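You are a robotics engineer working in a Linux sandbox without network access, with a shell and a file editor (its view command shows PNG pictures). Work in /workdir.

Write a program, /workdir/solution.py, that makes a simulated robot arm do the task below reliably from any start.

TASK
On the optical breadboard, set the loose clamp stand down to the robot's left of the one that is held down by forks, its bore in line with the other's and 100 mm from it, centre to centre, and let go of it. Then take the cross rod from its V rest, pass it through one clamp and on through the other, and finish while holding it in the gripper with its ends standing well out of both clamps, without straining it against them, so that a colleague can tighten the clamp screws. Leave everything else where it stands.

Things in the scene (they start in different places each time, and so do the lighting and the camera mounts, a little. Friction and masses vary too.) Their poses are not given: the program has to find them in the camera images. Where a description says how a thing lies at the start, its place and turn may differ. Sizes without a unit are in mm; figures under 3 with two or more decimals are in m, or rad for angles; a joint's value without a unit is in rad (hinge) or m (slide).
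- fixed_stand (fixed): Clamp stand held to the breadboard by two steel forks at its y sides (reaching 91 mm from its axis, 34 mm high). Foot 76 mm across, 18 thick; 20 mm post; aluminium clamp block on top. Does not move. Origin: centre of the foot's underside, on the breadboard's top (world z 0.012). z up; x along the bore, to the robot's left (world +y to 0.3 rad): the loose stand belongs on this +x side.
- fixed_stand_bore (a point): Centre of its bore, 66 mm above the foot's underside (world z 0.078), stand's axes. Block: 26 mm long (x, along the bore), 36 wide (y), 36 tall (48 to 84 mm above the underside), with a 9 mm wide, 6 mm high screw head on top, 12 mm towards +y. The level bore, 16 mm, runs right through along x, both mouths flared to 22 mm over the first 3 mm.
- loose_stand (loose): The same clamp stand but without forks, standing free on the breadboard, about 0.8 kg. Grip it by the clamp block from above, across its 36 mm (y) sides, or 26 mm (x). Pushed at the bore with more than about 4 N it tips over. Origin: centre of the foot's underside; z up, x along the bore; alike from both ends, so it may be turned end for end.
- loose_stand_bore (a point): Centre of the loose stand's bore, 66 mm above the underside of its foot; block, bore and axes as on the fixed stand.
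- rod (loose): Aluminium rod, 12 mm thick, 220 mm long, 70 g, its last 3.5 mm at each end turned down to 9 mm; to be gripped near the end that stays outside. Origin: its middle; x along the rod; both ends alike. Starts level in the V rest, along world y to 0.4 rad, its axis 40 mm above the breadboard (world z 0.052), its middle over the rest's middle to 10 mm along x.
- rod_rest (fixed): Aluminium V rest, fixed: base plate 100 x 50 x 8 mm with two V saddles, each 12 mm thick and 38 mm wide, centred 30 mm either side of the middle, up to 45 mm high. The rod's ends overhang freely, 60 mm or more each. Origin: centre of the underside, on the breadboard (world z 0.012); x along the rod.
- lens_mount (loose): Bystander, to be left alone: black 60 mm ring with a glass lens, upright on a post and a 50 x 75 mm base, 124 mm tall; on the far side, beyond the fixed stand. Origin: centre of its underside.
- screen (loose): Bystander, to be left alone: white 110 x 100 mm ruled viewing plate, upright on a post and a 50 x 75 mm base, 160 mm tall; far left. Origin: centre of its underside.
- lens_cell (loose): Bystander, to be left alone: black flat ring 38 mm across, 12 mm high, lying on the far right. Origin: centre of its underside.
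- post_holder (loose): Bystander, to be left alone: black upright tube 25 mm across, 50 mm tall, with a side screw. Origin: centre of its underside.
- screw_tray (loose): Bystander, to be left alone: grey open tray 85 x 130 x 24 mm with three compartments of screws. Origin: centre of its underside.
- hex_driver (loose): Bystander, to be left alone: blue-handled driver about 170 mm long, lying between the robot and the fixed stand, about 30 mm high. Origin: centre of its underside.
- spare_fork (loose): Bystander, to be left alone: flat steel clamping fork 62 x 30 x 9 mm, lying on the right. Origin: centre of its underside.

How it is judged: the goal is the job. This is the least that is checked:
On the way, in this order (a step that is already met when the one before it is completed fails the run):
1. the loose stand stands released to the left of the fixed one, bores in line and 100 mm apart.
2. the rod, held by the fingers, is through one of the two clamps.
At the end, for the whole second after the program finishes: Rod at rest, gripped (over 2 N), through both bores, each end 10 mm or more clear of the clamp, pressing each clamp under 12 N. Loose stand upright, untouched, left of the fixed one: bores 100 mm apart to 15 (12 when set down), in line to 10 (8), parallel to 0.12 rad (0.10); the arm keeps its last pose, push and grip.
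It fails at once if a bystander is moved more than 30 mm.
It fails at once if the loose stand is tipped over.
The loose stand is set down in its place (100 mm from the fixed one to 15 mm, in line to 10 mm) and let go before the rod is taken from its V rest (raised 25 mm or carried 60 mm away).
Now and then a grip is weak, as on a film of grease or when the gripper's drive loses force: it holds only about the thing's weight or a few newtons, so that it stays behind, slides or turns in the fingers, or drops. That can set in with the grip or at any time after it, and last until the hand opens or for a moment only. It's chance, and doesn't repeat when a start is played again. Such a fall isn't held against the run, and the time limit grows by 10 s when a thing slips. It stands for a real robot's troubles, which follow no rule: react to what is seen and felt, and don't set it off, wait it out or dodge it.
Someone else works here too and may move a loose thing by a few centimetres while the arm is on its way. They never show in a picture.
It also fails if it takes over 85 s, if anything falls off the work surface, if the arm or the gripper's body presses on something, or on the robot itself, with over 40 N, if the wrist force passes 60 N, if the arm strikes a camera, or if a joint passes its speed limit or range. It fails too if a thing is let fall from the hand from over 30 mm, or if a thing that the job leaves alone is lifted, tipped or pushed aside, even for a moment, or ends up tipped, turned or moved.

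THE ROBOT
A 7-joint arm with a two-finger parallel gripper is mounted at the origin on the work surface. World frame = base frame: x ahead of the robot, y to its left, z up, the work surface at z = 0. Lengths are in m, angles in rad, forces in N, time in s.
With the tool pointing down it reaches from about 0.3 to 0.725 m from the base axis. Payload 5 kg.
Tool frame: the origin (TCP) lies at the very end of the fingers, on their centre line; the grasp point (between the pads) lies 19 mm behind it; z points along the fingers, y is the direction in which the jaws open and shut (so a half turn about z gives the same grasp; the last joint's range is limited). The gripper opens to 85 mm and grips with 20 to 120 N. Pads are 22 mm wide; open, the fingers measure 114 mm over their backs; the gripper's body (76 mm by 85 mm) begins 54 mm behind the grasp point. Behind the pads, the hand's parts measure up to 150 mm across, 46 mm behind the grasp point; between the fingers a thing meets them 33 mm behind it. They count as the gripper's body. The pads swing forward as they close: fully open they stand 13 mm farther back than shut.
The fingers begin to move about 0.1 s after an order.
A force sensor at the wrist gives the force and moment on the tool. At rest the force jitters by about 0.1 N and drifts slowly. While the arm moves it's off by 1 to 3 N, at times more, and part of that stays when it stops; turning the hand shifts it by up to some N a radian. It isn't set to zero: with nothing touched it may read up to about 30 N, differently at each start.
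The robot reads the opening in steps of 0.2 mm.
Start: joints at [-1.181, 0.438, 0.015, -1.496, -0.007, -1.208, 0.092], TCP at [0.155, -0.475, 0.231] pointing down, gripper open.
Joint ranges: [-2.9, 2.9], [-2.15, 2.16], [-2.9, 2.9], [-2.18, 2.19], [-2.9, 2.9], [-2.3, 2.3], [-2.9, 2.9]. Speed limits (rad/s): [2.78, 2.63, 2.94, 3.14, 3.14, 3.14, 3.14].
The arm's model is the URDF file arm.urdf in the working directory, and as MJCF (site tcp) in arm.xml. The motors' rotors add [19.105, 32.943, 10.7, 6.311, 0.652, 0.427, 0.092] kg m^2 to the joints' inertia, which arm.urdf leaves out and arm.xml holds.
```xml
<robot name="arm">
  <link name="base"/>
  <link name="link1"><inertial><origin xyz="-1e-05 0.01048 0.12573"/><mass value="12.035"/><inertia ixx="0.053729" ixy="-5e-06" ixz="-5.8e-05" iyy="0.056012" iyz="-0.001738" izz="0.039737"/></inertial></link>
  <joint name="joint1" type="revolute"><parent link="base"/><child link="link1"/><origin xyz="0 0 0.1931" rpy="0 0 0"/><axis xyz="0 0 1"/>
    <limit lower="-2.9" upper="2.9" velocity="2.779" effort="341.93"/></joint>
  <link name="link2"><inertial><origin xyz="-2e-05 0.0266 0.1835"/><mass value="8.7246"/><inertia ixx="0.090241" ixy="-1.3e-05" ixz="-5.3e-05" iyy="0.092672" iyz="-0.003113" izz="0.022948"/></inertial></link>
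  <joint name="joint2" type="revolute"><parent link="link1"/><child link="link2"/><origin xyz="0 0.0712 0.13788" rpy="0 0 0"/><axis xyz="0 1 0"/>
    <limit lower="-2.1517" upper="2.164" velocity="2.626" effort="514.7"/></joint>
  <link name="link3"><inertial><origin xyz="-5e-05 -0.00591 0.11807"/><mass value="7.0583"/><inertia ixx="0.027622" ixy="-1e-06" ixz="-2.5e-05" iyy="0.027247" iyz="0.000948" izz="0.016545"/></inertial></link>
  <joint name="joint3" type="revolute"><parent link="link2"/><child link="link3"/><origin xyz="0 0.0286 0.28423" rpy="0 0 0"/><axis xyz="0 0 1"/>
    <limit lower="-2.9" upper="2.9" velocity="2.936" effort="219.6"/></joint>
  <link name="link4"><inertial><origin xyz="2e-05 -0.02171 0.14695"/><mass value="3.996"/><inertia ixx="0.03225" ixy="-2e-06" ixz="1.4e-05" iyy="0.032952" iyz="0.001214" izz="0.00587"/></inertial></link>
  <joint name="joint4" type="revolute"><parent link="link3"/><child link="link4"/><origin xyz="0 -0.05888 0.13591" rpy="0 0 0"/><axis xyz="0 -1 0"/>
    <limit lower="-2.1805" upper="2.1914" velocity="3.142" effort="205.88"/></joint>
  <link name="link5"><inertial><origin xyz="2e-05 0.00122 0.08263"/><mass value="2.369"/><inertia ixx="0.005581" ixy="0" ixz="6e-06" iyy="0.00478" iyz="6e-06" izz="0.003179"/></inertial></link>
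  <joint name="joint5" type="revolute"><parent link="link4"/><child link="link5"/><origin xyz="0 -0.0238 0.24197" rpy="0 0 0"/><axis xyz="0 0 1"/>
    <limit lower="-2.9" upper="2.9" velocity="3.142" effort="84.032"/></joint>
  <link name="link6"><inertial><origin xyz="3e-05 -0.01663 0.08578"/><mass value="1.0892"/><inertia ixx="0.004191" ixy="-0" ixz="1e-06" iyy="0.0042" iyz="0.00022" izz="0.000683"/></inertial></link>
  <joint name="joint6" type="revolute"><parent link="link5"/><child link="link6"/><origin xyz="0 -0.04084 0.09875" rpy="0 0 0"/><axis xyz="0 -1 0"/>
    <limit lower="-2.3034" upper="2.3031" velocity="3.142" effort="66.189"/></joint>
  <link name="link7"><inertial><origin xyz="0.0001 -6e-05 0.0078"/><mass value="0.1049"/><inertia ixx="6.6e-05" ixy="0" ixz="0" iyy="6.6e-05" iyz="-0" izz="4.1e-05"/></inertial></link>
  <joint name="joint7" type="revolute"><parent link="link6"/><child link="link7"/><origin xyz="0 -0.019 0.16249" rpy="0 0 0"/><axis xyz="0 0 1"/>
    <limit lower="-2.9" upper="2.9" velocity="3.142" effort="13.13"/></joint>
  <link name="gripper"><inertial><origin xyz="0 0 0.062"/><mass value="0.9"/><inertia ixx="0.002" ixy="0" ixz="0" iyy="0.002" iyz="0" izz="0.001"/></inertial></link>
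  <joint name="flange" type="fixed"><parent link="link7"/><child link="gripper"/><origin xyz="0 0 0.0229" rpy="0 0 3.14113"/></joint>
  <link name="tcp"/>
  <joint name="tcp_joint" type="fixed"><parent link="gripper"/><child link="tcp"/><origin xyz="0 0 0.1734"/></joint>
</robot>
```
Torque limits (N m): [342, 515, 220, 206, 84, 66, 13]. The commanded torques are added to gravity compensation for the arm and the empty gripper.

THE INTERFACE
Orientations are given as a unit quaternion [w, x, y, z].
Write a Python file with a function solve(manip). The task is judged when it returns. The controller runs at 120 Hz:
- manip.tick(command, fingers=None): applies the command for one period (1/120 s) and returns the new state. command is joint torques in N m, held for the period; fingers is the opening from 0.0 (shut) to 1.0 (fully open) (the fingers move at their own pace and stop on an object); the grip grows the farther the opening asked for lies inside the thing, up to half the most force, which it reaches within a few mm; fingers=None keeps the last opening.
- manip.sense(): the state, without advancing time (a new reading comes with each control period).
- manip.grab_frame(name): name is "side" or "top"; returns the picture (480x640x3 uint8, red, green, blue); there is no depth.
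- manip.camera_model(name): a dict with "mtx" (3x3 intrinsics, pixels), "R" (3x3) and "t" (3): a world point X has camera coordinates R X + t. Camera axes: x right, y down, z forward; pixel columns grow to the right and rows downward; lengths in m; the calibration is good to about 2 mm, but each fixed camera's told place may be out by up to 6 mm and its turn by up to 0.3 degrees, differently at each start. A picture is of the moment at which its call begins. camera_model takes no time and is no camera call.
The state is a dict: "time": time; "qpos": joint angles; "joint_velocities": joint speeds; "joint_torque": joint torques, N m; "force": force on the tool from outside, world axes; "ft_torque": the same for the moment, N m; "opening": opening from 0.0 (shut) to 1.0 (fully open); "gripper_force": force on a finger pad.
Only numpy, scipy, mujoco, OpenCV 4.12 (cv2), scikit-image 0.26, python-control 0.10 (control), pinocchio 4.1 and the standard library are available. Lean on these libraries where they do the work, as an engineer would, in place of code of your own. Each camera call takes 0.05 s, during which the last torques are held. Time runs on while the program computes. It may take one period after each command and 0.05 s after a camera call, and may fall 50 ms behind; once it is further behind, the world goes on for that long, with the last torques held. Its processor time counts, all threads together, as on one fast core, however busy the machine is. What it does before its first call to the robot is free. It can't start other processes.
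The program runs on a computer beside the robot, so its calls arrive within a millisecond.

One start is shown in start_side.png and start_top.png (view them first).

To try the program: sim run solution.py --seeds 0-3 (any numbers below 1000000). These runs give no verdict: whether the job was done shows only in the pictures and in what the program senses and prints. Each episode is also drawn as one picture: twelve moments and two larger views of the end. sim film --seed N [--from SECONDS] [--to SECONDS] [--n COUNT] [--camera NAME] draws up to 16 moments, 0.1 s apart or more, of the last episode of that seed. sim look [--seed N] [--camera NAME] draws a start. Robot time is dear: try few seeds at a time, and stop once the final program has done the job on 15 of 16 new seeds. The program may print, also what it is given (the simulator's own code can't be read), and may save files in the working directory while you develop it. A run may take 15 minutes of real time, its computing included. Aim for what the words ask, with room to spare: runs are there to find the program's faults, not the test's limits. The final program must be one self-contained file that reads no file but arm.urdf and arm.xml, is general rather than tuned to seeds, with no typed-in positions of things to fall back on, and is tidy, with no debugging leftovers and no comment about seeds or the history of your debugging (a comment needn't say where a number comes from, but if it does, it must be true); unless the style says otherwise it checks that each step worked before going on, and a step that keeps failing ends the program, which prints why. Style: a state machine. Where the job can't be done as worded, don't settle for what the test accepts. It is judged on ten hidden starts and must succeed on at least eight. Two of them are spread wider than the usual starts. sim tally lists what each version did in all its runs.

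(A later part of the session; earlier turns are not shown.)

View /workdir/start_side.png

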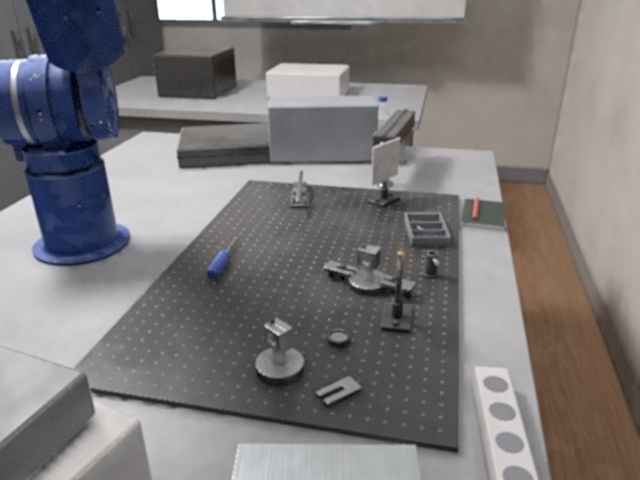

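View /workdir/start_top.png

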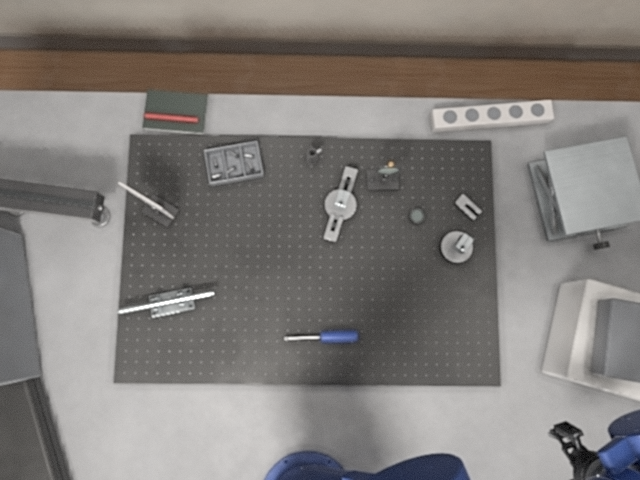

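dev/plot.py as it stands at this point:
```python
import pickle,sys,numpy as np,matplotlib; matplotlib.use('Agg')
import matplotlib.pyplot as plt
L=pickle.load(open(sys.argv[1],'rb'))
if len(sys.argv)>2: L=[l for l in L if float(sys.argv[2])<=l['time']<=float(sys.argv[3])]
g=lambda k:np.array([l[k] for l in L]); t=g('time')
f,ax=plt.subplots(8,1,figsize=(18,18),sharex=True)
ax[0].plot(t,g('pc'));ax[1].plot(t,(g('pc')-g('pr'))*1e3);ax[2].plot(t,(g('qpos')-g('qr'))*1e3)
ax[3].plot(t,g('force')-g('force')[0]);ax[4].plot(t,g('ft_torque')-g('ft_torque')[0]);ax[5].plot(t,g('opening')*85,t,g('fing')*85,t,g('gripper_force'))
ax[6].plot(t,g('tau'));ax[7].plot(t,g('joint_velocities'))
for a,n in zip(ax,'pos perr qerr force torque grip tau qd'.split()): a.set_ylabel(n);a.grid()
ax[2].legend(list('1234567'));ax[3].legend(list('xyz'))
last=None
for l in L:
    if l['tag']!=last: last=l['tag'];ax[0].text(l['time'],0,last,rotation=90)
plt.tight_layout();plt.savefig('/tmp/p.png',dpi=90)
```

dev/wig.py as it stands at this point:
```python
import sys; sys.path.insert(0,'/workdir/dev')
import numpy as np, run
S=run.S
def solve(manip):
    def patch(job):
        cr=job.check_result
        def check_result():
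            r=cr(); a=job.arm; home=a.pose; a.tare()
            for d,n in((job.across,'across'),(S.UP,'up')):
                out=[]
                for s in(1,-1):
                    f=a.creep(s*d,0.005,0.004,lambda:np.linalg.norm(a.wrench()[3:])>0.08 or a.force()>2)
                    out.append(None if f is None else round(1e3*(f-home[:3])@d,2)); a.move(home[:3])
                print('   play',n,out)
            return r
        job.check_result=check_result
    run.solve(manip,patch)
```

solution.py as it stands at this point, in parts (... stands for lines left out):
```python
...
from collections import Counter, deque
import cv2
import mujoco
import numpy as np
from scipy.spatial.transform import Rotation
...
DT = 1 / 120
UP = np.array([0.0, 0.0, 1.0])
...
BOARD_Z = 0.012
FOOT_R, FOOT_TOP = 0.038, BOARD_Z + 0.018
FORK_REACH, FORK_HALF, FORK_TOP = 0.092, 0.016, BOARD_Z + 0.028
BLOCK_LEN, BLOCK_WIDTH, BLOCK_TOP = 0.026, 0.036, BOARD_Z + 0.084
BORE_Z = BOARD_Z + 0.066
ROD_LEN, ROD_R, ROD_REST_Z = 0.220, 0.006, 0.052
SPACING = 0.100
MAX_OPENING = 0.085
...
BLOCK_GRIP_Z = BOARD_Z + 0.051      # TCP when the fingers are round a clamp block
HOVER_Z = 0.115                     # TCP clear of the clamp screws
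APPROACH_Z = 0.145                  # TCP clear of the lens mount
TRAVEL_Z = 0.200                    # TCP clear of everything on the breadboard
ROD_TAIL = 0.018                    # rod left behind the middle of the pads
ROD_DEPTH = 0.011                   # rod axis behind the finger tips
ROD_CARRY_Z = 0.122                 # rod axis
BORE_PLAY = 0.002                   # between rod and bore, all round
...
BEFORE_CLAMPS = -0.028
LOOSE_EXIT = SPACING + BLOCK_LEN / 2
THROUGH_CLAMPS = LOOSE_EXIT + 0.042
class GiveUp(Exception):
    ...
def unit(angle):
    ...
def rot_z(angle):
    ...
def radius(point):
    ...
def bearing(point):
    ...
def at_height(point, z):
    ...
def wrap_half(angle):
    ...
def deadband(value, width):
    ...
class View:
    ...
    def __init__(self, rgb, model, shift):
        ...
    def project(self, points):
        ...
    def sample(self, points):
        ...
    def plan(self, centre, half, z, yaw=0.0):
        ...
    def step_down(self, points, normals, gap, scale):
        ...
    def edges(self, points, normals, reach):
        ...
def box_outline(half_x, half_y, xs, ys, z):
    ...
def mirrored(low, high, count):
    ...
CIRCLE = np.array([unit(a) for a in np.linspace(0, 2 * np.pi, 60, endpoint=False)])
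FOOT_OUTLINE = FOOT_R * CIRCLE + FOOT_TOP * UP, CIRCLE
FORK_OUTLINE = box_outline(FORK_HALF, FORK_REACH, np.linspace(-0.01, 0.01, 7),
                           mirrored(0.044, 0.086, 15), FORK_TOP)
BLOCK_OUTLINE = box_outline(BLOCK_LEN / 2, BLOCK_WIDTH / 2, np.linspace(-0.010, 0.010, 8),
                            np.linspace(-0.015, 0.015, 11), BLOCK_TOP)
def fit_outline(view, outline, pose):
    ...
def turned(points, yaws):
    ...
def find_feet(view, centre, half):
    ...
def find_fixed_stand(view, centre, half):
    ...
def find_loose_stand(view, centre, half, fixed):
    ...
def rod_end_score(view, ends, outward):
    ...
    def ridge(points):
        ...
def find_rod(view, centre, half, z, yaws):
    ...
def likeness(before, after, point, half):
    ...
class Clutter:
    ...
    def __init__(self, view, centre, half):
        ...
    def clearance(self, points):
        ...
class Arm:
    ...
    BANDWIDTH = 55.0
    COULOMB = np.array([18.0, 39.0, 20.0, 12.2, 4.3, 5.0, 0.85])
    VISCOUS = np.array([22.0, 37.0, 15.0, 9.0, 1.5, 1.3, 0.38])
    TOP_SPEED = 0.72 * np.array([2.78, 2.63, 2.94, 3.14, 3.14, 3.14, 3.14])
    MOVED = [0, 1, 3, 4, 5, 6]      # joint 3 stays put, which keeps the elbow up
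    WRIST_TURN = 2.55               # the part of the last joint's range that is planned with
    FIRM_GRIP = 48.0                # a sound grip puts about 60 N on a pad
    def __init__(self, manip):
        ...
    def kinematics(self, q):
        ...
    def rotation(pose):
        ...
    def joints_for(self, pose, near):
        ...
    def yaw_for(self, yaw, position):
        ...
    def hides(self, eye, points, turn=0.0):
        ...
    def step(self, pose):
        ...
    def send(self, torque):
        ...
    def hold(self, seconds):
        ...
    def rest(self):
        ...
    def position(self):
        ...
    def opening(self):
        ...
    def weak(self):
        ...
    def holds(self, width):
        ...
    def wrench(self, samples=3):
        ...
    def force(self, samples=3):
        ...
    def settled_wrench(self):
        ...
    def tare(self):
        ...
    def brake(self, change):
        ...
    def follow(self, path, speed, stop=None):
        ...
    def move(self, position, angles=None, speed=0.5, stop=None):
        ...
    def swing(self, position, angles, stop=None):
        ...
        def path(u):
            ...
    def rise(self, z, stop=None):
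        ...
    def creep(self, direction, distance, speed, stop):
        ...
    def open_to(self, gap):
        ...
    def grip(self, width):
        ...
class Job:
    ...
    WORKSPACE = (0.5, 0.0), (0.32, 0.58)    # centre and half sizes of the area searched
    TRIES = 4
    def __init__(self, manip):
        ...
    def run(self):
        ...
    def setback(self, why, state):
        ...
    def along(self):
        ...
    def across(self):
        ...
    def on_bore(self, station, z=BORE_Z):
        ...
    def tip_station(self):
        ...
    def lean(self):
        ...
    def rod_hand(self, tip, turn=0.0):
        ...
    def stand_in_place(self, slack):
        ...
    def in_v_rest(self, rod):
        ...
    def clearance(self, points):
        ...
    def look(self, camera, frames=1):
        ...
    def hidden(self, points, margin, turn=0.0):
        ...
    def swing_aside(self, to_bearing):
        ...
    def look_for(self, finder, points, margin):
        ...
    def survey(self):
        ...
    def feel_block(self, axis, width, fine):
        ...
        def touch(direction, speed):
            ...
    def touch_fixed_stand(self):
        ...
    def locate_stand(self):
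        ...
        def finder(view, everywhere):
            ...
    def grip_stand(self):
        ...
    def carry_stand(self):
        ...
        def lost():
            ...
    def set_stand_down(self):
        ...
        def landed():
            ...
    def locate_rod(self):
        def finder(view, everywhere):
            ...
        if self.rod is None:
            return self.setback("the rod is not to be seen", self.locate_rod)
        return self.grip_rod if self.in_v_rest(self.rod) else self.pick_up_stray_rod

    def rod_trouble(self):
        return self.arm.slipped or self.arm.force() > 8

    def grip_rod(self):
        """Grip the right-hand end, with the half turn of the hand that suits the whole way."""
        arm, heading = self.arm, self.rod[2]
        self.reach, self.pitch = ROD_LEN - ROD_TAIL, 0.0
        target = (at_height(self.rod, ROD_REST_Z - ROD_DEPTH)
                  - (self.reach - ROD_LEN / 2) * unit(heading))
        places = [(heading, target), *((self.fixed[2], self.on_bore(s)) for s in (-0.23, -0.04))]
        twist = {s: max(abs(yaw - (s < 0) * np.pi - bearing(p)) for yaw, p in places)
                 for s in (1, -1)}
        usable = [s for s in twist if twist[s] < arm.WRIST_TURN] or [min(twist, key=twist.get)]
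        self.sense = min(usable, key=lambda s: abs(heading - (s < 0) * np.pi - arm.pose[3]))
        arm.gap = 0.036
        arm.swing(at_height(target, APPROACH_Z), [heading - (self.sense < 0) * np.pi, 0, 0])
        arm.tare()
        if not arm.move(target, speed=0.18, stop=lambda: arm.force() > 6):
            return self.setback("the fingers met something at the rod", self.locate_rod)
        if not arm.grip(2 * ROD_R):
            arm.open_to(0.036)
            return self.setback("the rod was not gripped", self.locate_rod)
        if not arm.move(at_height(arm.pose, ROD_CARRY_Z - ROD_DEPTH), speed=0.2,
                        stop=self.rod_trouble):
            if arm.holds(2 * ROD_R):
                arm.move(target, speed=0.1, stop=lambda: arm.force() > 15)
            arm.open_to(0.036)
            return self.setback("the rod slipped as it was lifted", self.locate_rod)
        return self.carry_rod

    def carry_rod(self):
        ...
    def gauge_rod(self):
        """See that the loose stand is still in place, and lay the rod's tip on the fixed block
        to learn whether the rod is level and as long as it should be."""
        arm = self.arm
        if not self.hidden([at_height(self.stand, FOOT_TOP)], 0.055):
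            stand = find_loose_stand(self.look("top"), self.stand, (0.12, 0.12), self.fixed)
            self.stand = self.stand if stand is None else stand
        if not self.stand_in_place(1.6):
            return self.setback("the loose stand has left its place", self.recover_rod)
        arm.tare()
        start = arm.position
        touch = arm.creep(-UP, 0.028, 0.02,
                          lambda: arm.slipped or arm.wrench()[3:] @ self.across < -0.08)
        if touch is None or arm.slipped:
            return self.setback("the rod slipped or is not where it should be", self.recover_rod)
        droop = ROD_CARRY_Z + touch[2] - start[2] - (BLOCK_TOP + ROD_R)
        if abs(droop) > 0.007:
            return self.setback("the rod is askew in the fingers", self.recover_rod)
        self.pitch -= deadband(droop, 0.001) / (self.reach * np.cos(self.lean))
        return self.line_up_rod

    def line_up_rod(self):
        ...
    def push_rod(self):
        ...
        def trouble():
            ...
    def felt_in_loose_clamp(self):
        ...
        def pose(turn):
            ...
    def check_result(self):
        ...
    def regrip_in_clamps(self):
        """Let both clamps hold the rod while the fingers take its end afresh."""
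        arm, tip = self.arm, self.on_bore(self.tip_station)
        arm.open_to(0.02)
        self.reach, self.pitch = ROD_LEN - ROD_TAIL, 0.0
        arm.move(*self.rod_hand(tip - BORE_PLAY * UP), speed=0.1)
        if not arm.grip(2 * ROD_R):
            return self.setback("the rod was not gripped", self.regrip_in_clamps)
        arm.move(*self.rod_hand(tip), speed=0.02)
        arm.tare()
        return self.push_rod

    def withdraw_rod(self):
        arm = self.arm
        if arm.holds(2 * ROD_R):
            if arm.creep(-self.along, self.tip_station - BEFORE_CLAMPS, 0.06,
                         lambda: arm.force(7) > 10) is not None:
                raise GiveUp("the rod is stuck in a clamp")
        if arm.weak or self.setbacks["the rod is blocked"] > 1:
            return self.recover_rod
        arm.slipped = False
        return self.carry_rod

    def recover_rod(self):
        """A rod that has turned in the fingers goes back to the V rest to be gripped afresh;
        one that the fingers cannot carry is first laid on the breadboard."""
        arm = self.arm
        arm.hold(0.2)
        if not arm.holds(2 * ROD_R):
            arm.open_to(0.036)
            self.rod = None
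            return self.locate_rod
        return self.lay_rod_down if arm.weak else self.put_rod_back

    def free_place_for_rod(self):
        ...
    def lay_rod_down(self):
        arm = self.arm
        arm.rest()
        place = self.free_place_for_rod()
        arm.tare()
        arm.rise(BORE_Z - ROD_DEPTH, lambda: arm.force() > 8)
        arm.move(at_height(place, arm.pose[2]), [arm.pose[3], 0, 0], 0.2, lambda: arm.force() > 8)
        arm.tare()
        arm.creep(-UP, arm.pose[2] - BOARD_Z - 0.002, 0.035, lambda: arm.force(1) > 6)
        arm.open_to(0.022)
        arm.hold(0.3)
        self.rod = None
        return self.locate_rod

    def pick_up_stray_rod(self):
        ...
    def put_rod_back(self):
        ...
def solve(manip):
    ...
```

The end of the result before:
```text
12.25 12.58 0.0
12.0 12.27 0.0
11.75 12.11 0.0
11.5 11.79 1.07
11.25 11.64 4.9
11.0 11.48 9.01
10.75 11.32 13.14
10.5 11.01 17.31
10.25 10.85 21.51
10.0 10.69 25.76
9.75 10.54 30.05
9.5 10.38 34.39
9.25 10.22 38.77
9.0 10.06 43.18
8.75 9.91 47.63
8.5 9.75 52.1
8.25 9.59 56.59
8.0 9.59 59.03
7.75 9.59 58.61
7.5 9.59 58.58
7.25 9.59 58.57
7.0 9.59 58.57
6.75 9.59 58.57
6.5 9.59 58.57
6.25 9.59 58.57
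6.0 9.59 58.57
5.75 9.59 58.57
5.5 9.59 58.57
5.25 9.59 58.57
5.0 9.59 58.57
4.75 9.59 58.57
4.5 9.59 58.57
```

```bash
cd /workdir; cat > dev/fault.py <<'E'
"""Test harness: emulates a weak grip by overriding the finger command."""
import sys; sys.path.insert(0,'/workdir/dev')
import numpy as np, run, json
S=run.S
TZ={0:1.1921,1:1.2111,2:1.2166,3:1.2323,4:1.2135,5:1.2074,6:1.2123,7:1.1938,8:1.2153,9:1.2137,10:1.2417,11:1.2252}
def solve(manip):
    tz=manip.camera_model('top')['t'][2]
    seed=min(TZ,key=lambda k:abs(TZ[k]-tz))
    state,delay,dur,gap=json.load(open('/workdir/dev/fault.json'))[str(seed)]
    print('FAULT',state,delay,dur,gap)
    def patch(job):
        st=dict(t0=None,done=False)
        orig=getattr(job,state)
        def w():
            if st['t0'] is None: st['t0']=job.arm.state['time']+delay
            return orig()
        w.__name__=state; setattr(job,state,w)
        tick=job.arm.manip.tick
        class P:
            def tick(s,tau,f):
                t=job.arm.state['time']
                if st['t0'] is not None and not st['done'] and t>st['t0']:
                    if t>st['t0']+dur or f*85>gap+2: st['done']=True
                    else: f=gap/85
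                return tick(tau,f)
        job.arm.manip=P()
        fp=job.free_place_for_rod
        def f2():
            p=fp();print('   lay from',job.arm.pose,'to',p);return p
        job.free_place_for_rod=f2
        lf=job.look_for
        def l2(*a):
            p=lf(*a);print('   seen',p);return p
        job.look_for=l2
    run.solve(manip,patch)
E
echo '{"0":["carry_rod",0.7,99,11.48],"1":["carry_rod",0.8,0.12,11.48],"4":["push_rod",2.0,99,11.48],"5":["push_rod",4.4,99,11.48]}' > dev/fault.json
time sim run dev/fault.py --seeds 0,1,4,5
```

```text
seed 0: ran (67.13 s, 0.83 s of it while the program computed)
  peaks (forces smoothed over 0.04 s; joint_speed as a share of its limit): {'wrist_N': 13.57, 'joint_speed': 0.71}
  printed:
    FAULT carry_rod 0.7 99 11.48
      0.0 s  survey
      0.1 s  touch_fixed_stand
     11.4 s  locate_stand
       seen [ 0.4025 -0.3467  1.36  ]
       stand err [-0.391   0.0681  0.0826]
     12.2 s  grip_stand
       likeness 0.997
     17.4 s  carry_stand
     19.5 s  set_stand_down
     23.1 s  locate_stand
       seen [0.5803 0.0074 1.28  ]
       stand err [-0.0006  0.0002  0.0026]
     24.5 s  locate_rod
       seen [0.5273 0.2452 1.1694]
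     25.6 s  grip_rod
     29.8 s  carry_rod
             the rod slipped or caught on the way
     30.7 s  recover_rod
     30.9 s  lay_rod_down
       lay from [ 0.4946 -0.0816  0.111  -1.9131  0.      0.    ] to [ 0.3353 -0.2903  0.111 ]
     37.4 s  locate_rod
       seen [ 0.3649 -0.206   1.2238]
     39.1 s  pick_up_stray_rod
     44.8 s  put_rod_back
       stand err [-0.0006  0.0002  0.0026]
     49.6 s  locate_rod
       seen [0.5283 0.2464 1.1752]
     51.1 s  grip_rod
     55.2 s  carry_rod
     56.9 s  gauge_rod
       stand err [-0.0006  0.0003  0.0026]
     58.5 s  line_up_rod
     59.8 s  push_rod
     65.0 s  check_result
             the rod stands 42 mm out
    Done: the rod is held through both clamps.
    data/r9208_7691 fc [18.4621 37.9452 20.     12.2354  4.4092  5.1313  0.8871]
seed 1: ran (53.77 s, 0.42 s of it while the program computed)
  peaks (forces smoothed over 0.04 s; joint_speed as a share of its limit): {'wrist_N': 11.13, 'joint_speed': 0.71}
  printed:
    FAULT carry_rod 0.8 0.12 11.48
      0.0 s  survey
      0.1 s  touch_fixed_stand
     11.1 s  locate_stand
       seen [ 0.5283 -0.2302  4.    ]
       stand err [-0.3055  0.0888 -0.9823]
     11.9 s  grip_stand
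       likeness 0.989
     16.9 s  carry_stand
     18.7 s  set_stand_down
     22.3 s  locate_stand
       seen [0.5322 0.0871 4.98  ]
       stand err [-0.0008  0.0005 -0.0023]
     23.8 s  locate_rod
       seen [0.4624 0.3439 1.5995]
     24.9 s  grip_rod
     29.2 s  carry_rod
             the rod slipped or caught on the way
     30.2 s  recover_rod
     30.4 s  put_rod_back
       stand err [-0.0008  0.0005 -0.0023]
     34.9 s  locate_rod
       seen [0.4623 0.3434 1.5994]
     36.6 s  grip_rod
     40.7 s  carry_rod
     42.5 s  gauge_rod
       stand err [-0.0008  0.0005 -0.0023]
     44.0 s  line_up_rod
     45.3 s  push_rod
     50.5 s  check_result
    Done: the rod is held through both clamps.
    data/r1107_6167 fc [18.7585 41.1559 20.     12.8173  4.3199  5.2075  0.8919]
seed 4: ran (78.54 s, 0.89 s of it while the program computed)
  peaks (forces smoothed over 0.04 s; joint_speed as a share of its limit): {'wrist_N': 14.65, 'joint_speed': 0.71}
  printed:
    FAULT push_rod 2.0 99 11.48
      0.0 s  survey
      0.1 s  touch_fixed_stand
     11.5 s  locate_stand
       seen [ 0.4707 -0.2087  6.18  ]
       stand err [-0.3353  0.0505 -1.4176]
     12.3 s  grip_stand
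       likeness 0.996
     18.3 s  carry_stand
     20.1 s  set_stand_down
     23.8 s  locate_stand
       seen [0.6049 0.1032 1.28  ]
       stand err [ 0.0004 -0.0003 -0.0345]
     25.2 s  locate_rod
       seen [0.4182 0.2528 1.5464]
     26.3 s  grip_rod
     30.4 s  carry_rod
     31.8 s  gauge_rod
       stand err [ 0.0006 -0.0001 -0.0145]
     33.4 s  line_up_rod
     34.8 s  push_rod
             the grip on the rod is weak
     37.0 s  withdraw_rod
     38.3 s  recover_rod
     38.5 s  lay_rod_down
       lay from [ 0.5209 -0.2163  0.067   1.3145  0.      0.0005] to [ 0.5591 -0.2677  0.067 ]
     41.9 s  locate_rod
       seen [ 0.5807 -0.1795  1.3076]
     44.0 s  pick_up_stray_rod
     50.2 s  put_rod_back
       stand err [ 0.0006 -0.0001 -0.0145]
     54.9 s  locate_rod
       seen [0.4182 0.2538 1.5463]
     56.2 s  grip_rod
             the rod slipped as it was lifted
     60.2 s  locate_rod
       seen [0.4183 0.2538 1.5457]
     61.9 s  grip_rod
     66.0 s  carry_rod
     67.3 s  gauge_rod
       stand err [ 0.0006 -0.0002 -0.0145]
     69.0 s  line_up_rod
     70.3 s  push_rod
     75.5 s  check_result
    Done: the rod is held through both clamps.
    data/r1348_9048 fc [18.6411 40.0177 20.     12.6998  4.4041  5.1693  0.8915]
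seed 5: ran (48.08 s, 0.47 s of it while the program computed)
  peaks (forces smoothed over 0.04 s; joint_speed as a share of its limit): {'wrist_N': 11.38, 'joint_speed': 0.71}
  printed:
    FAULT push_rod 4.4 99 11.48
      0.0 s  survey
      0.1 s  touch_fixed_stand
     11.8 s  locate_stand
       seen [0.323  0.2751 1.44  ]
       stand err [0.0052 0.1671 0.0029]
     13.3 s  grip_stand
       likeness 0.998
     18.2 s  carry_stand
     19.4 s  set_stand_down
     22.6 s  locate_stand
       seen [0.4876 0.2466 1.42  ]
       stand err [-0.0011  0.0002 -0.0171]
     23.9 s  locate_rod
       seen [ 0.4827 -0.1303  1.3536]
     24.1 s  grip_rod
             the rod slipped as it was lifted
     28.7 s  locate_rod
       seen [ 0.4829 -0.1309  1.3532]
     30.2 s  grip_rod
     34.1 s  carry_rod
     34.9 s  gauge_rod
       stand err [-0.0011  0.0003 -0.0171]
     36.4 s  line_up_rod
     37.8 s  push_rod
             the grip on the rod is weak
     42.4 s  regrip_in_clamps
     44.3 s  push_rod
     45.1 s  check_result
    Done: the rod is held through both clamps.
    data/r744_5473 fc [18.4317 39.3475 20.     12.614   4.3581  5.1523  0.8908]
seed 0 drawn, picture: /workdir/pics/film_29_0.png
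seed 1 drawn, picture: /workdir/pics/film_29_1.png
seed 4 drawn, picture: /workdir/pics/film_29_4.png
seed 5 drawn, picture: /workdir/pics/film_29_5.png
4 run

real	4m11.492s
user	0m0.083s
sys	0m0.030s
```

```bash
cd /workdir; python dev/plot.py data/r744_5473.pkl 26 29.5; cp /tmp/p.png /tmp/a.png;  python dev/plot.py data/r1348_9048.pkl 36 61; sim film --seed 0 --from 30 --to 50 --n 16 --camera side
```

View /tmp/a.png

View /tmp/p.png

```text
picture: /workdir/pics/part_0_0.png
```

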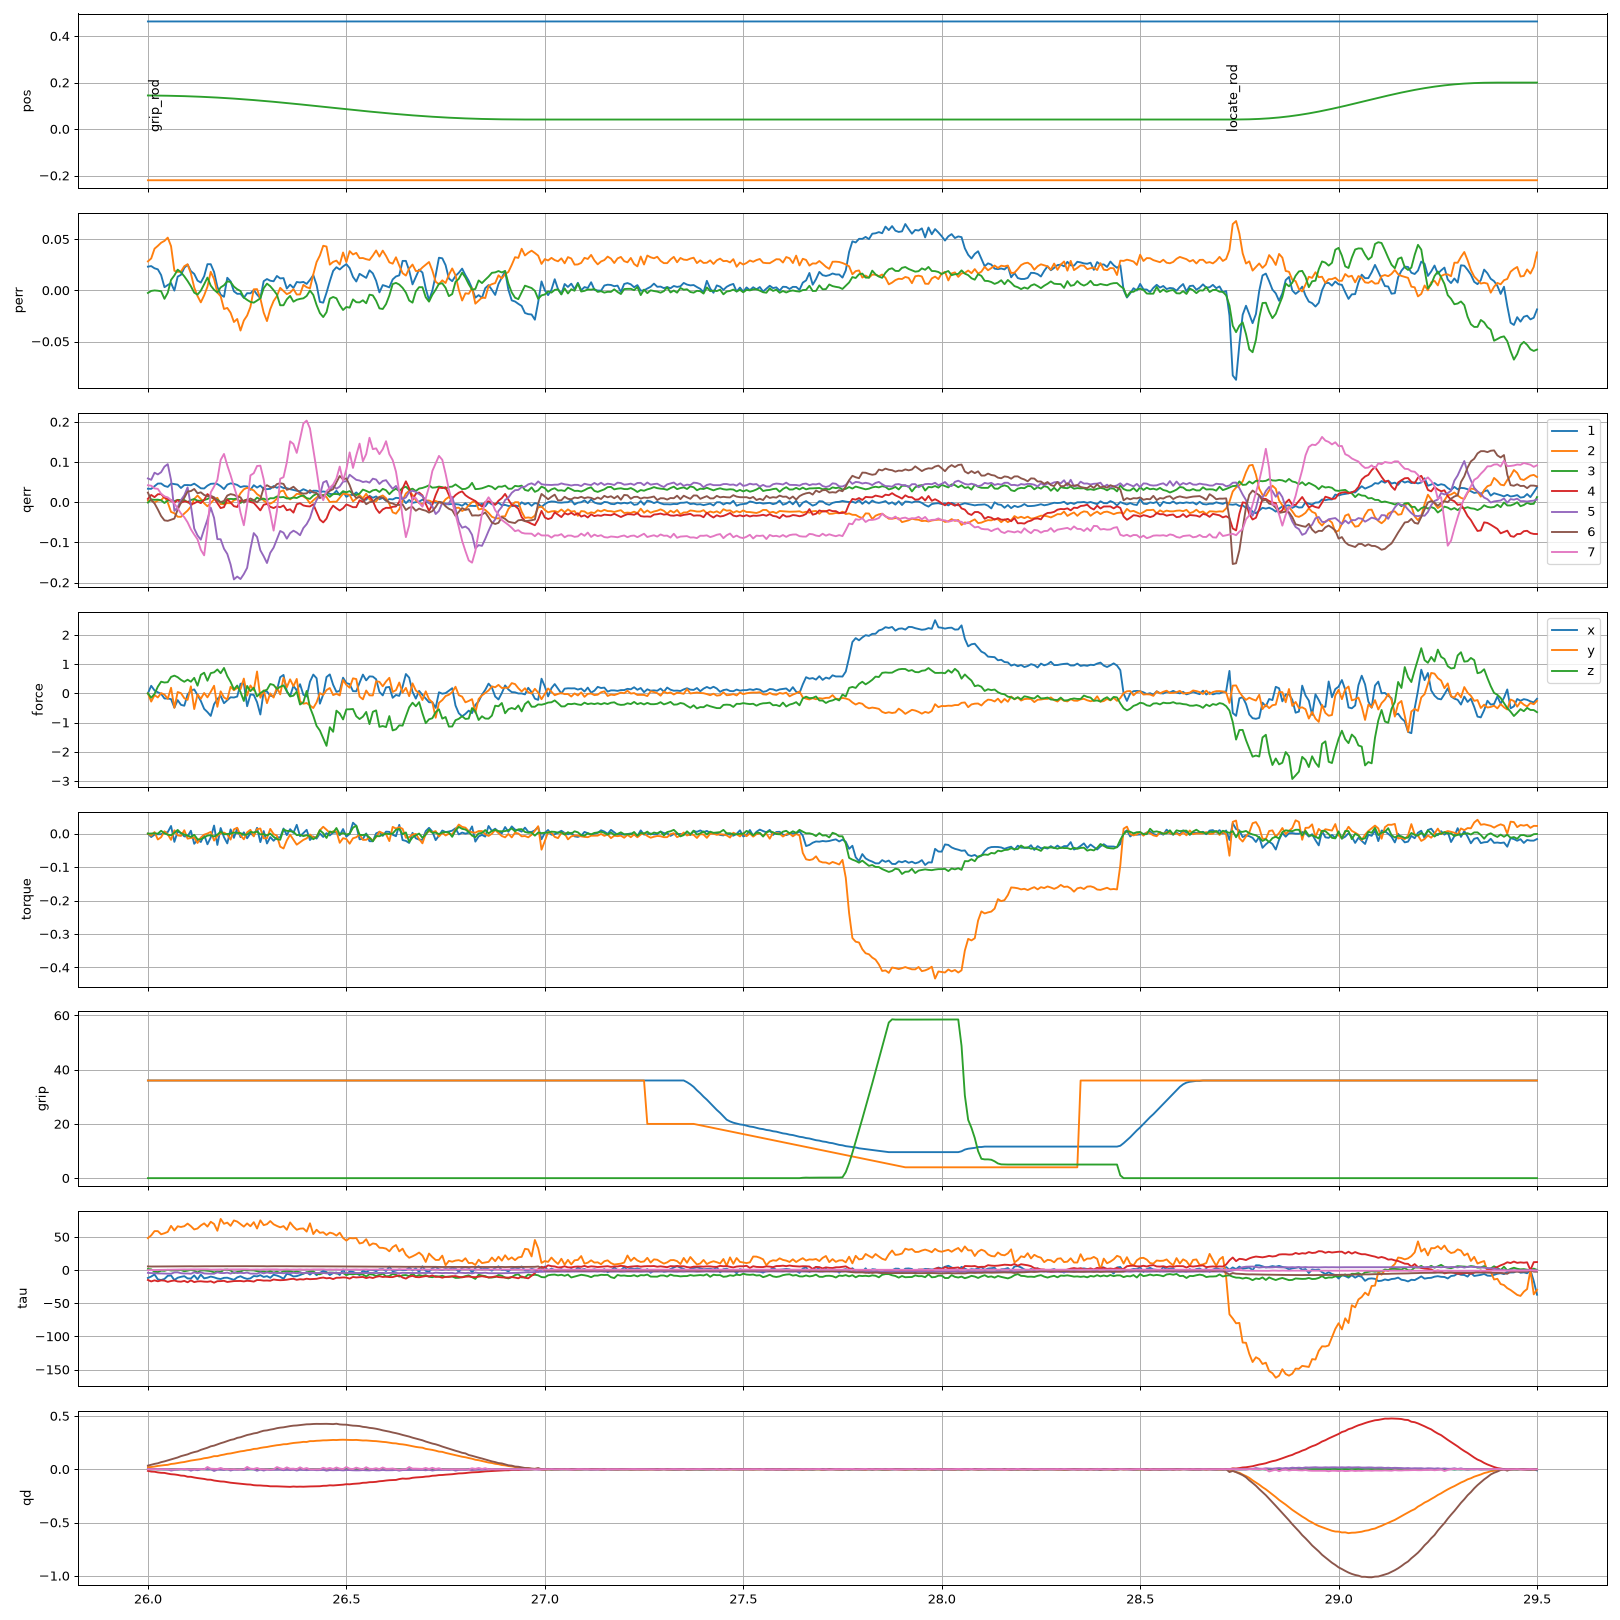

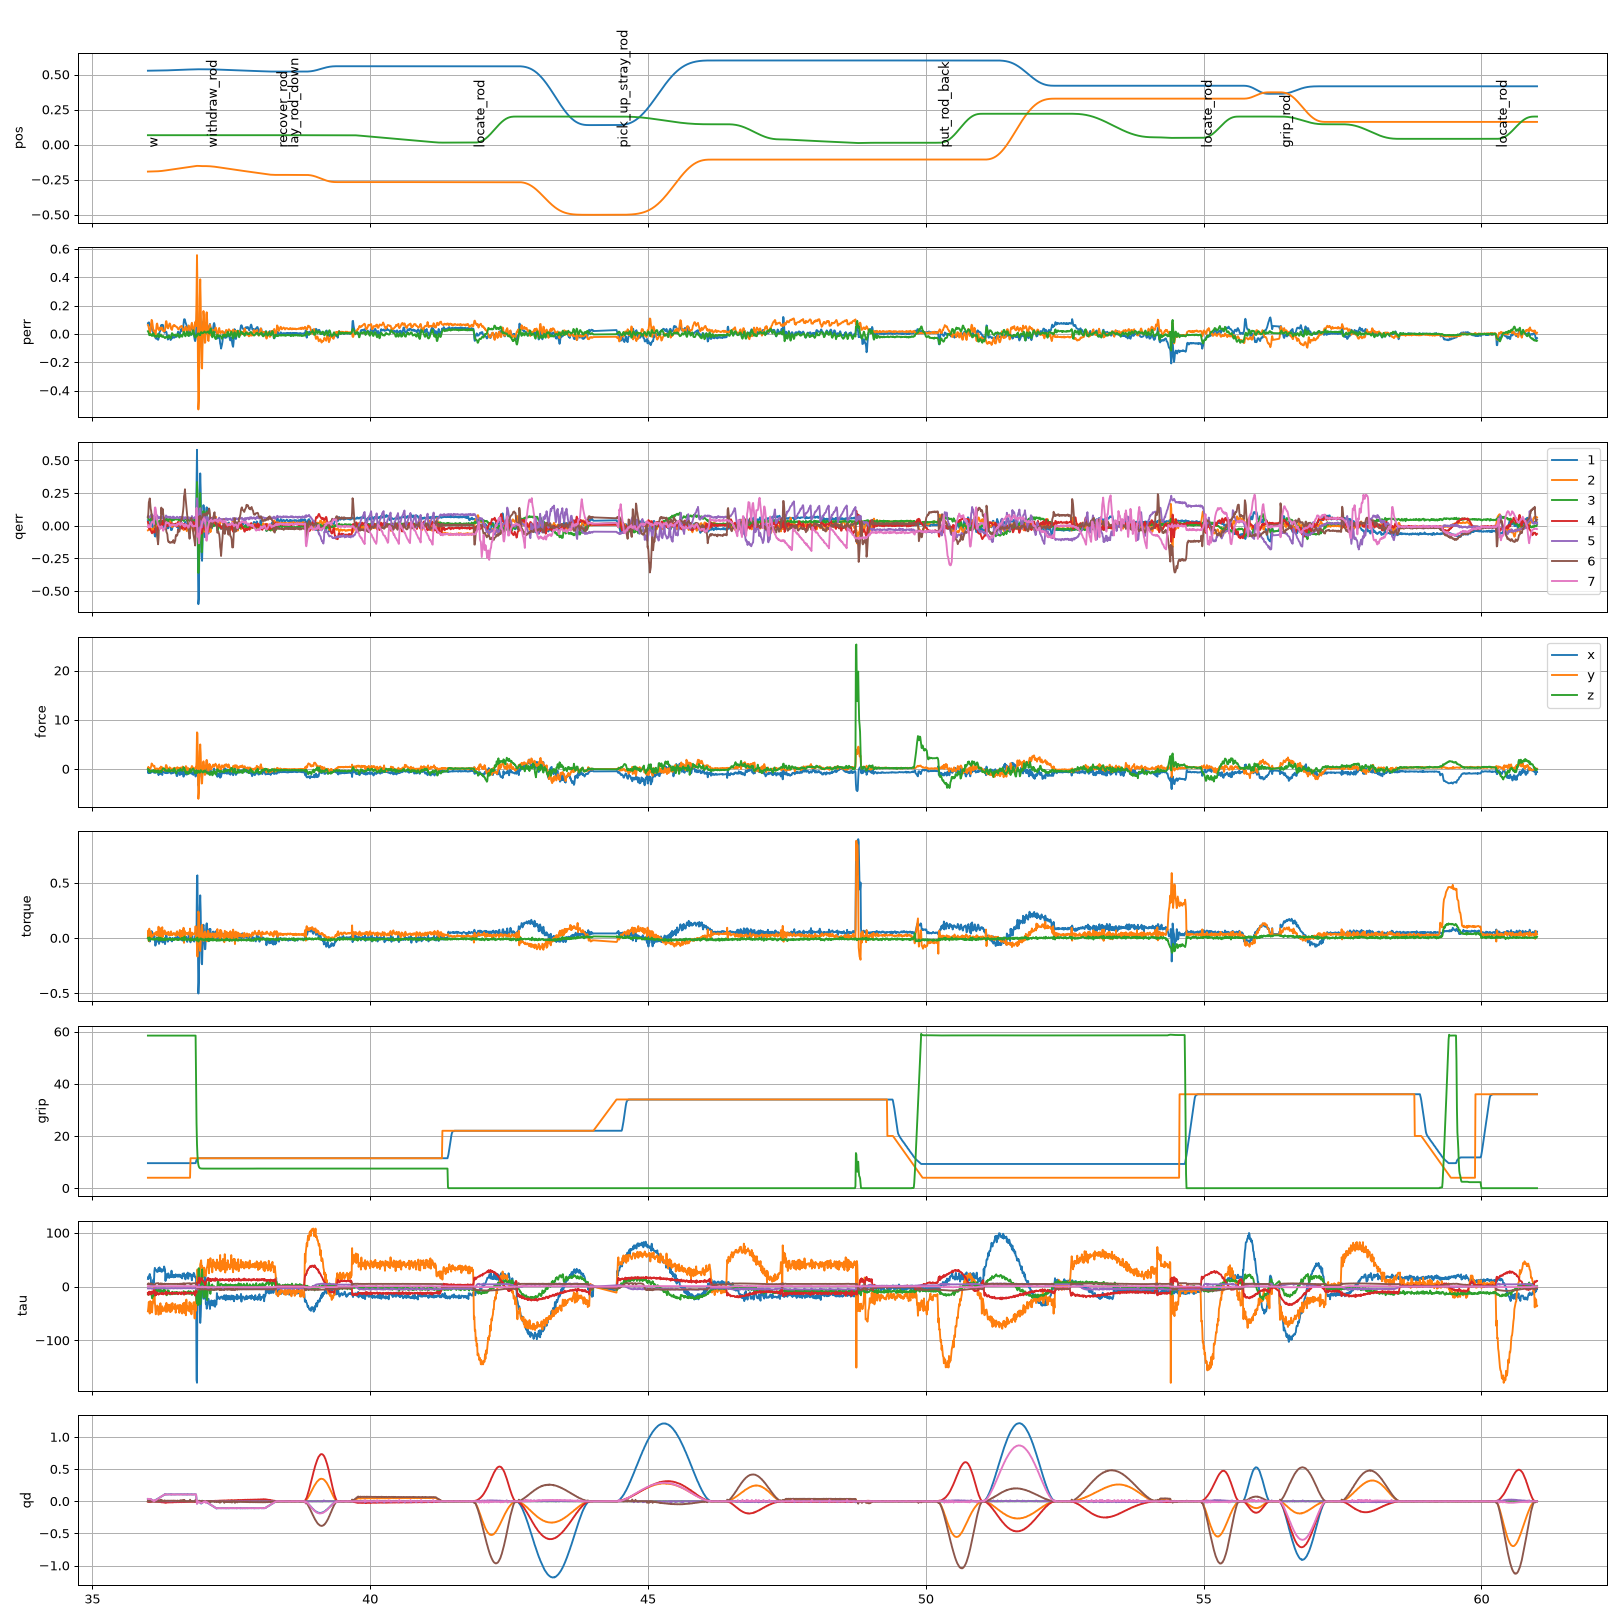

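```bash
cd /workdir; python - <<'E'
s=open('solution.py').read()
def rep(a,b,n=1):
    global s
    assert s.count(a)==n,a
    s=s.replace(a,b)
rep('''        if not arm.grip(2 * ROD_R):
            arm.open_to(0.036)
            return self.setback("the rod was not gripped", self.locate_rod)
        if not arm.move(at_height''','''        if not (arm.grip(2 * ROD_R) and self.rod_sits_firmly()):
            arm.open_to(0.036)
            return self.setback("the rod was not gripped firmly", self.locate_rod)
        if not arm.move(at_height''')
rep('''    def grip_rod(self):
''','''    def rod_sits_firmly(self):
        """Press the gripped rod lightly into its V rest: in a poor grip it just seesaws."""
        arm = self.arm
        felt = arm.creep(-UP, 0.003, 0.006, lambda: arm.slipped or arm.wrench()[2] > 3)
        return felt is not None and not arm.slipped

    def grip_rod(self):
''')
rep('''"the loose stand has left its place", self.recover_rod)''','''"the loose stand has left its place", self.put_rod_back)''')
rep('''"the rod is askew in the fingers", self.recover_rod)''','''"the rod is askew in the fingers", self.put_rod_back)''')
rep('''        if arm.weak or self.setbacks["the rod is blocked"] > 1:
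            return self.recover_rod
        arm.slipped = False
        return self.carry_rod
''','''        if arm.weak:
            return self.recover_rod
        arm.slipped = False
        return self.put_rod_back if self.setbacks["the rod is blocked"] > 1 else self.carry_rod
''')
rep('''        """A rod that has turned in the fingers goes back to the V rest to be gripped afresh;
        one that the fingers cannot carry is first laid on the breadboard."""''','''        """The rod goes back to the V rest to be gripped afresh.  Unless the grip was felt to
        come back after a slip, it is not trusted to carry the rod, which is first laid down."""''')
rep("return self.lay_rod_down if arm.weak else self.put_rod_back","return self.put_rod_back if arm.slipped and not arm.weak else self.lay_rod_down")
rep('''        arm.creep(-UP, arm.pose[2] - BOARD_Z - 0.002, 0.035, lambda: arm.force(1) > 6)
''','''        for z, speed in ((0.07, 0.08), (BOARD_Z + 0.002, 0.03)):
            arm.creep(-UP, arm.pose[2] - z, speed, lambda: arm.force(1) > 10)
''')
open('solution.py','w').write(s)
s=open('dev/fault.py').read()
s=s.replace("state,delay,dur,gap=json","state,delay,dur,gap,mask=json").replace("                return tick(tau,f)\n","""                r=tick(tau,f)
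                if mask and st['t0'] is not None and not st['done'] and t>st['t0'] and r['gripper_force']>0: r=dict(r,gripper_force=58.5)
                return r
""")
open('dev/fault.py','w').write(s)
E
echo '{"2":["carry_rod",0.6,99,11.85,0],"6":["gauge_rod",0.8,99,11.85,0],"7":["carry_rod",0.9,0.3,20,0],"3":["carry_stand",1.0,0.3,45,0],"9":["carry_rod",0.4,0.2,11.85,0]}' > dev/fault.json
time sim run dev/fault.py --seeds 2,3,6,7,9 | grep -v "stand err\|likeness"
```

```text
seed 2: ran (67.67 s, 0.89 s of it while the program computed)
  peaks (forces smoothed over 0.04 s; joint_speed as a share of its limit): {'wrist_N': 12.72, 'joint_speed': 0.71}; upsets: ['loose_stand was moved 19 mm at 1.2 s']
  printed:
    FAULT carry_rod 0.6 99 11.85
      0.0 s  survey
      0.1 s  touch_fixed_stand
     11.7 s  locate_stand
       seen [ 0.3634 -0.3236  4.56  ]
     12.5 s  grip_stand
     17.9 s  carry_stand
     20.3 s  set_stand_down
     23.9 s  locate_stand
       seen [0.5544 0.123  4.46  ]
     25.3 s  locate_rod
       seen [0.4457 0.2467 1.2907]
     26.3 s  grip_rod
     30.8 s  carry_rod
             the rod slipped or caught on the way
     31.6 s  recover_rod
     31.8 s  lay_rod_down
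       lay from [ 0.4659 -0.0745  0.111  -1.8268  0.      0.    ] to [ 0.4183 -0.217   0.111 ]
     37.1 s  locate_rod
       seen [ 0.4416 -0.1306  1.3124]
     39.0 s  pick_up_stray_rod
     44.7 s  put_rod_back
     49.3 s  locate_rod
       seen [0.4461 0.2486 1.2899]
     50.8 s  grip_rod
     55.1 s  carry_rod
     56.3 s  gauge_rod
     57.9 s  line_up_rod
     59.2 s  push_rod
     64.5 s  check_result
    Done: the rod is held through both clamps.
    data/r1657_7761 fc [18.8417 39.7623 20.     12.663   4.3872  5.1604  0.8909]
seed 3: ran (50.78 s, 0.57 s of it while the program computed)
  peaks (forces smoothed over 0.04 s; joint_speed as a share of its limit): {'wrist_N': 11.6, 'joint_speed': 0.71}; upsets: ['loose_stand was moved 25 mm at 0.9 s']
  printed:
    FAULT carry_stand 1.0 0.3 45
      0.0 s  survey
      0.1 s  touch_fixed_stand
     11.3 s  locate_stand
       seen [ 0.3917 -0.2024  6.1   ]
     12.5 s  grip_stand
     18.0 s  carry_stand
             the loose stand slipped on the way
     19.3 s  set_stand_down
     19.6 s  locate_stand
       seen [ 0.3863 -0.1598  6.28  ]
     21.0 s  grip_stand
     25.9 s  carry_stand
     28.1 s  set_stand_down
     31.8 s  locate_stand
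       seen [0.4583 0.0051 4.76  ]
     33.2 s  locate_rod
       seen [0.4319 0.2656 1.58  ]
     34.3 s  grip_rod
     38.8 s  carry_rod
     40.6 s  gauge_rod
     42.1 s  line_up_rod
     43.4 s  push_rod
     48.6 s  check_result
             the rod stands 41 mm out
    Done: the rod is held through both clamps.
    data/r3231_5766 fc [18.6542 41.1434 20.     12.495   4.4407  5.2431  0.8886]
seed 6: ran (65.48 s, 0.97 s of it while the program computed)
  peaks (forces smoothed over 0.04 s; joint_speed as a share of its limit): {'wrist_N': 13.16, 'joint_speed': 0.71}
  printed:
    FAULT gauge_rod 0.8 99 11.85
      0.0 s  survey
      0.1 s  touch_fixed_stand
     11.6 s  locate_stand
       seen [0.5819 0.2136 5.88  ]
     12.4 s  grip_stand
     17.6 s  carry_stand
     19.0 s  set_stand_down
     22.2 s  locate_stand
       seen [ 0.6561 -0.0077  4.66  ]
     23.9 s  locate_rod
       seen [ 0.4369 -0.3255  1.8541]
     24.1 s  grip_rod
     29.1 s  carry_rod
     29.9 s  gauge_rod
             the rod slipped or is not where it should be
     31.0 s  recover_rod
     31.2 s  lay_rod_down
       lay from [ 0.6417 -0.3088  0.101  -1.6424  0.2331  0.    ] to [ 0.5291 -0.3408  0.101 ]
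     36.0 s  locate_rod
       seen [ 0.5363 -0.2487  1.5001]
     38.0 s  pick_up_stray_rod
     44.0 s  put_rod_back
     48.2 s  locate_rod
       seen [ 0.4373 -0.3269  1.8545]
     49.7 s  grip_rod
     54.3 s  carry_rod
     55.2 s  gauge_rod
     56.7 s  line_up_rod
     58.0 s  push_rod
     63.3 s  check_result
             the rod stands 45 mm out
    Done: the rod is held through both clamps.
    data/r1232_7471 fc [18.9052 42.4144 20.     12.8684  4.5386  5.3337  0.9015]
seed 7: ran (63.52 s, 0.89 s of it while the program computed)
  peaks (forces smoothed over 0.04 s; joint_speed as a share of its limit): {'wrist_N': 14.21, 'joint_speed': 0.71}
  printed:
    FAULT carry_rod 0.9 0.3 20
      0.0 s  survey
      0.1 s  touch_fixed_stand
     11.6 s  locate_stand
       seen [ 0.3927 -0.364   4.12  ]
     12.4 s  grip_stand
     17.8 s  carry_stand
     20.3 s  set_stand_down
     23.9 s  locate_stand
       seen [0.5169 0.1272 4.56  ]
     25.2 s  locate_rod
       seen [0.4787 0.3243 1.395 ]
     26.2 s  grip_rod
     30.7 s  carry_rod
             the rod slipped or caught on the way
     31.8 s  recover_rod
     32.3 s  locate_rod
       seen [ 0.5439 -0.1172  1.1686]
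     34.3 s  pick_up_stray_rod
     40.2 s  put_rod_back
     44.8 s  locate_rod
       seen [0.4786 0.3238 1.395 ]
     46.4 s  grip_rod
     50.8 s  carry_rod
     52.3 s  gauge_rod
     53.9 s  line_up_rod
     55.3 s  push_rod
     60.5 s  check_result
    Done: the rod is held through both clamps.
    data/r9376_7263 fc [18.8642 39.4752 20.     12.5529  4.39    5.104   0.888 ]
seed 9: ran (59.34 s, 0.44 s of it while the program computed)
  peaks (forces smoothed over 0.04 s; joint_speed as a share of its limit): {'wrist_N': 11.44, 'joint_speed': 0.72}; upsets: ['loose_stand was moved 22 mm at 13.5 s']
  printed:
    FAULT carry_rod 0.4 0.2 11.85
      0.0 s  survey
      0.1 s  touch_fixed_stand
     11.8 s  locate_stand
       seen [0.5176 0.3565 3.92  ]
     12.6 s  grip_stand
             the loose stand seems to have moved
     14.5 s  locate_stand
       seen [0.4987 0.3457 3.94  ]
     16.0 s  grip_stand
     20.9 s  carry_stand
     22.6 s  set_stand_down
     25.8 s  locate_stand
       seen [0.6074 0.0419 4.86  ]
     27.3 s  locate_rod
       seen [ 0.4242 -0.2576  1.2193]
     27.6 s  grip_rod
     32.6 s  carry_rod
             the rod slipped or caught on the way
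     33.2 s  recover_rod
     33.4 s  put_rod_back
     37.1 s  locate_rod
       seen [ 0.4247 -0.2567  1.2192]
     38.5 s  grip_rod
             the rod slipped as it was lifted
     42.6 s  locate_rod
       seen [ 0.4244 -0.2572  1.2202]
     44.0 s  grip_rod
     48.1 s  carry_rod
     49.2 s  gauge_rod
     50.7 s  line_up_rod
     52.1 s  push_rod
     57.3 s  check_result
             the rod stands 43 mm out
    Done: the rod is held through both clamps.
    data/r1373_6780 fc [18.8829 41.7149 20.     12.7551  4.514   5.3232  0.9045]
seed 2 drawn, picture: /workdir/pics/film_34_2.png
seed 3 drawn, picture: /workdir/pics/film_34_3.png
seed 6 drawn, picture: /workdir/pics/film_34_6.png
seed 7 drawn, picture: /workdir/pics/film_34_7.png
seed 9 drawn, picture: /workdir/pics/film_34_9.png
5 run

real	5m46.832s
user	0m0.101s
sys	0m0.025s
```

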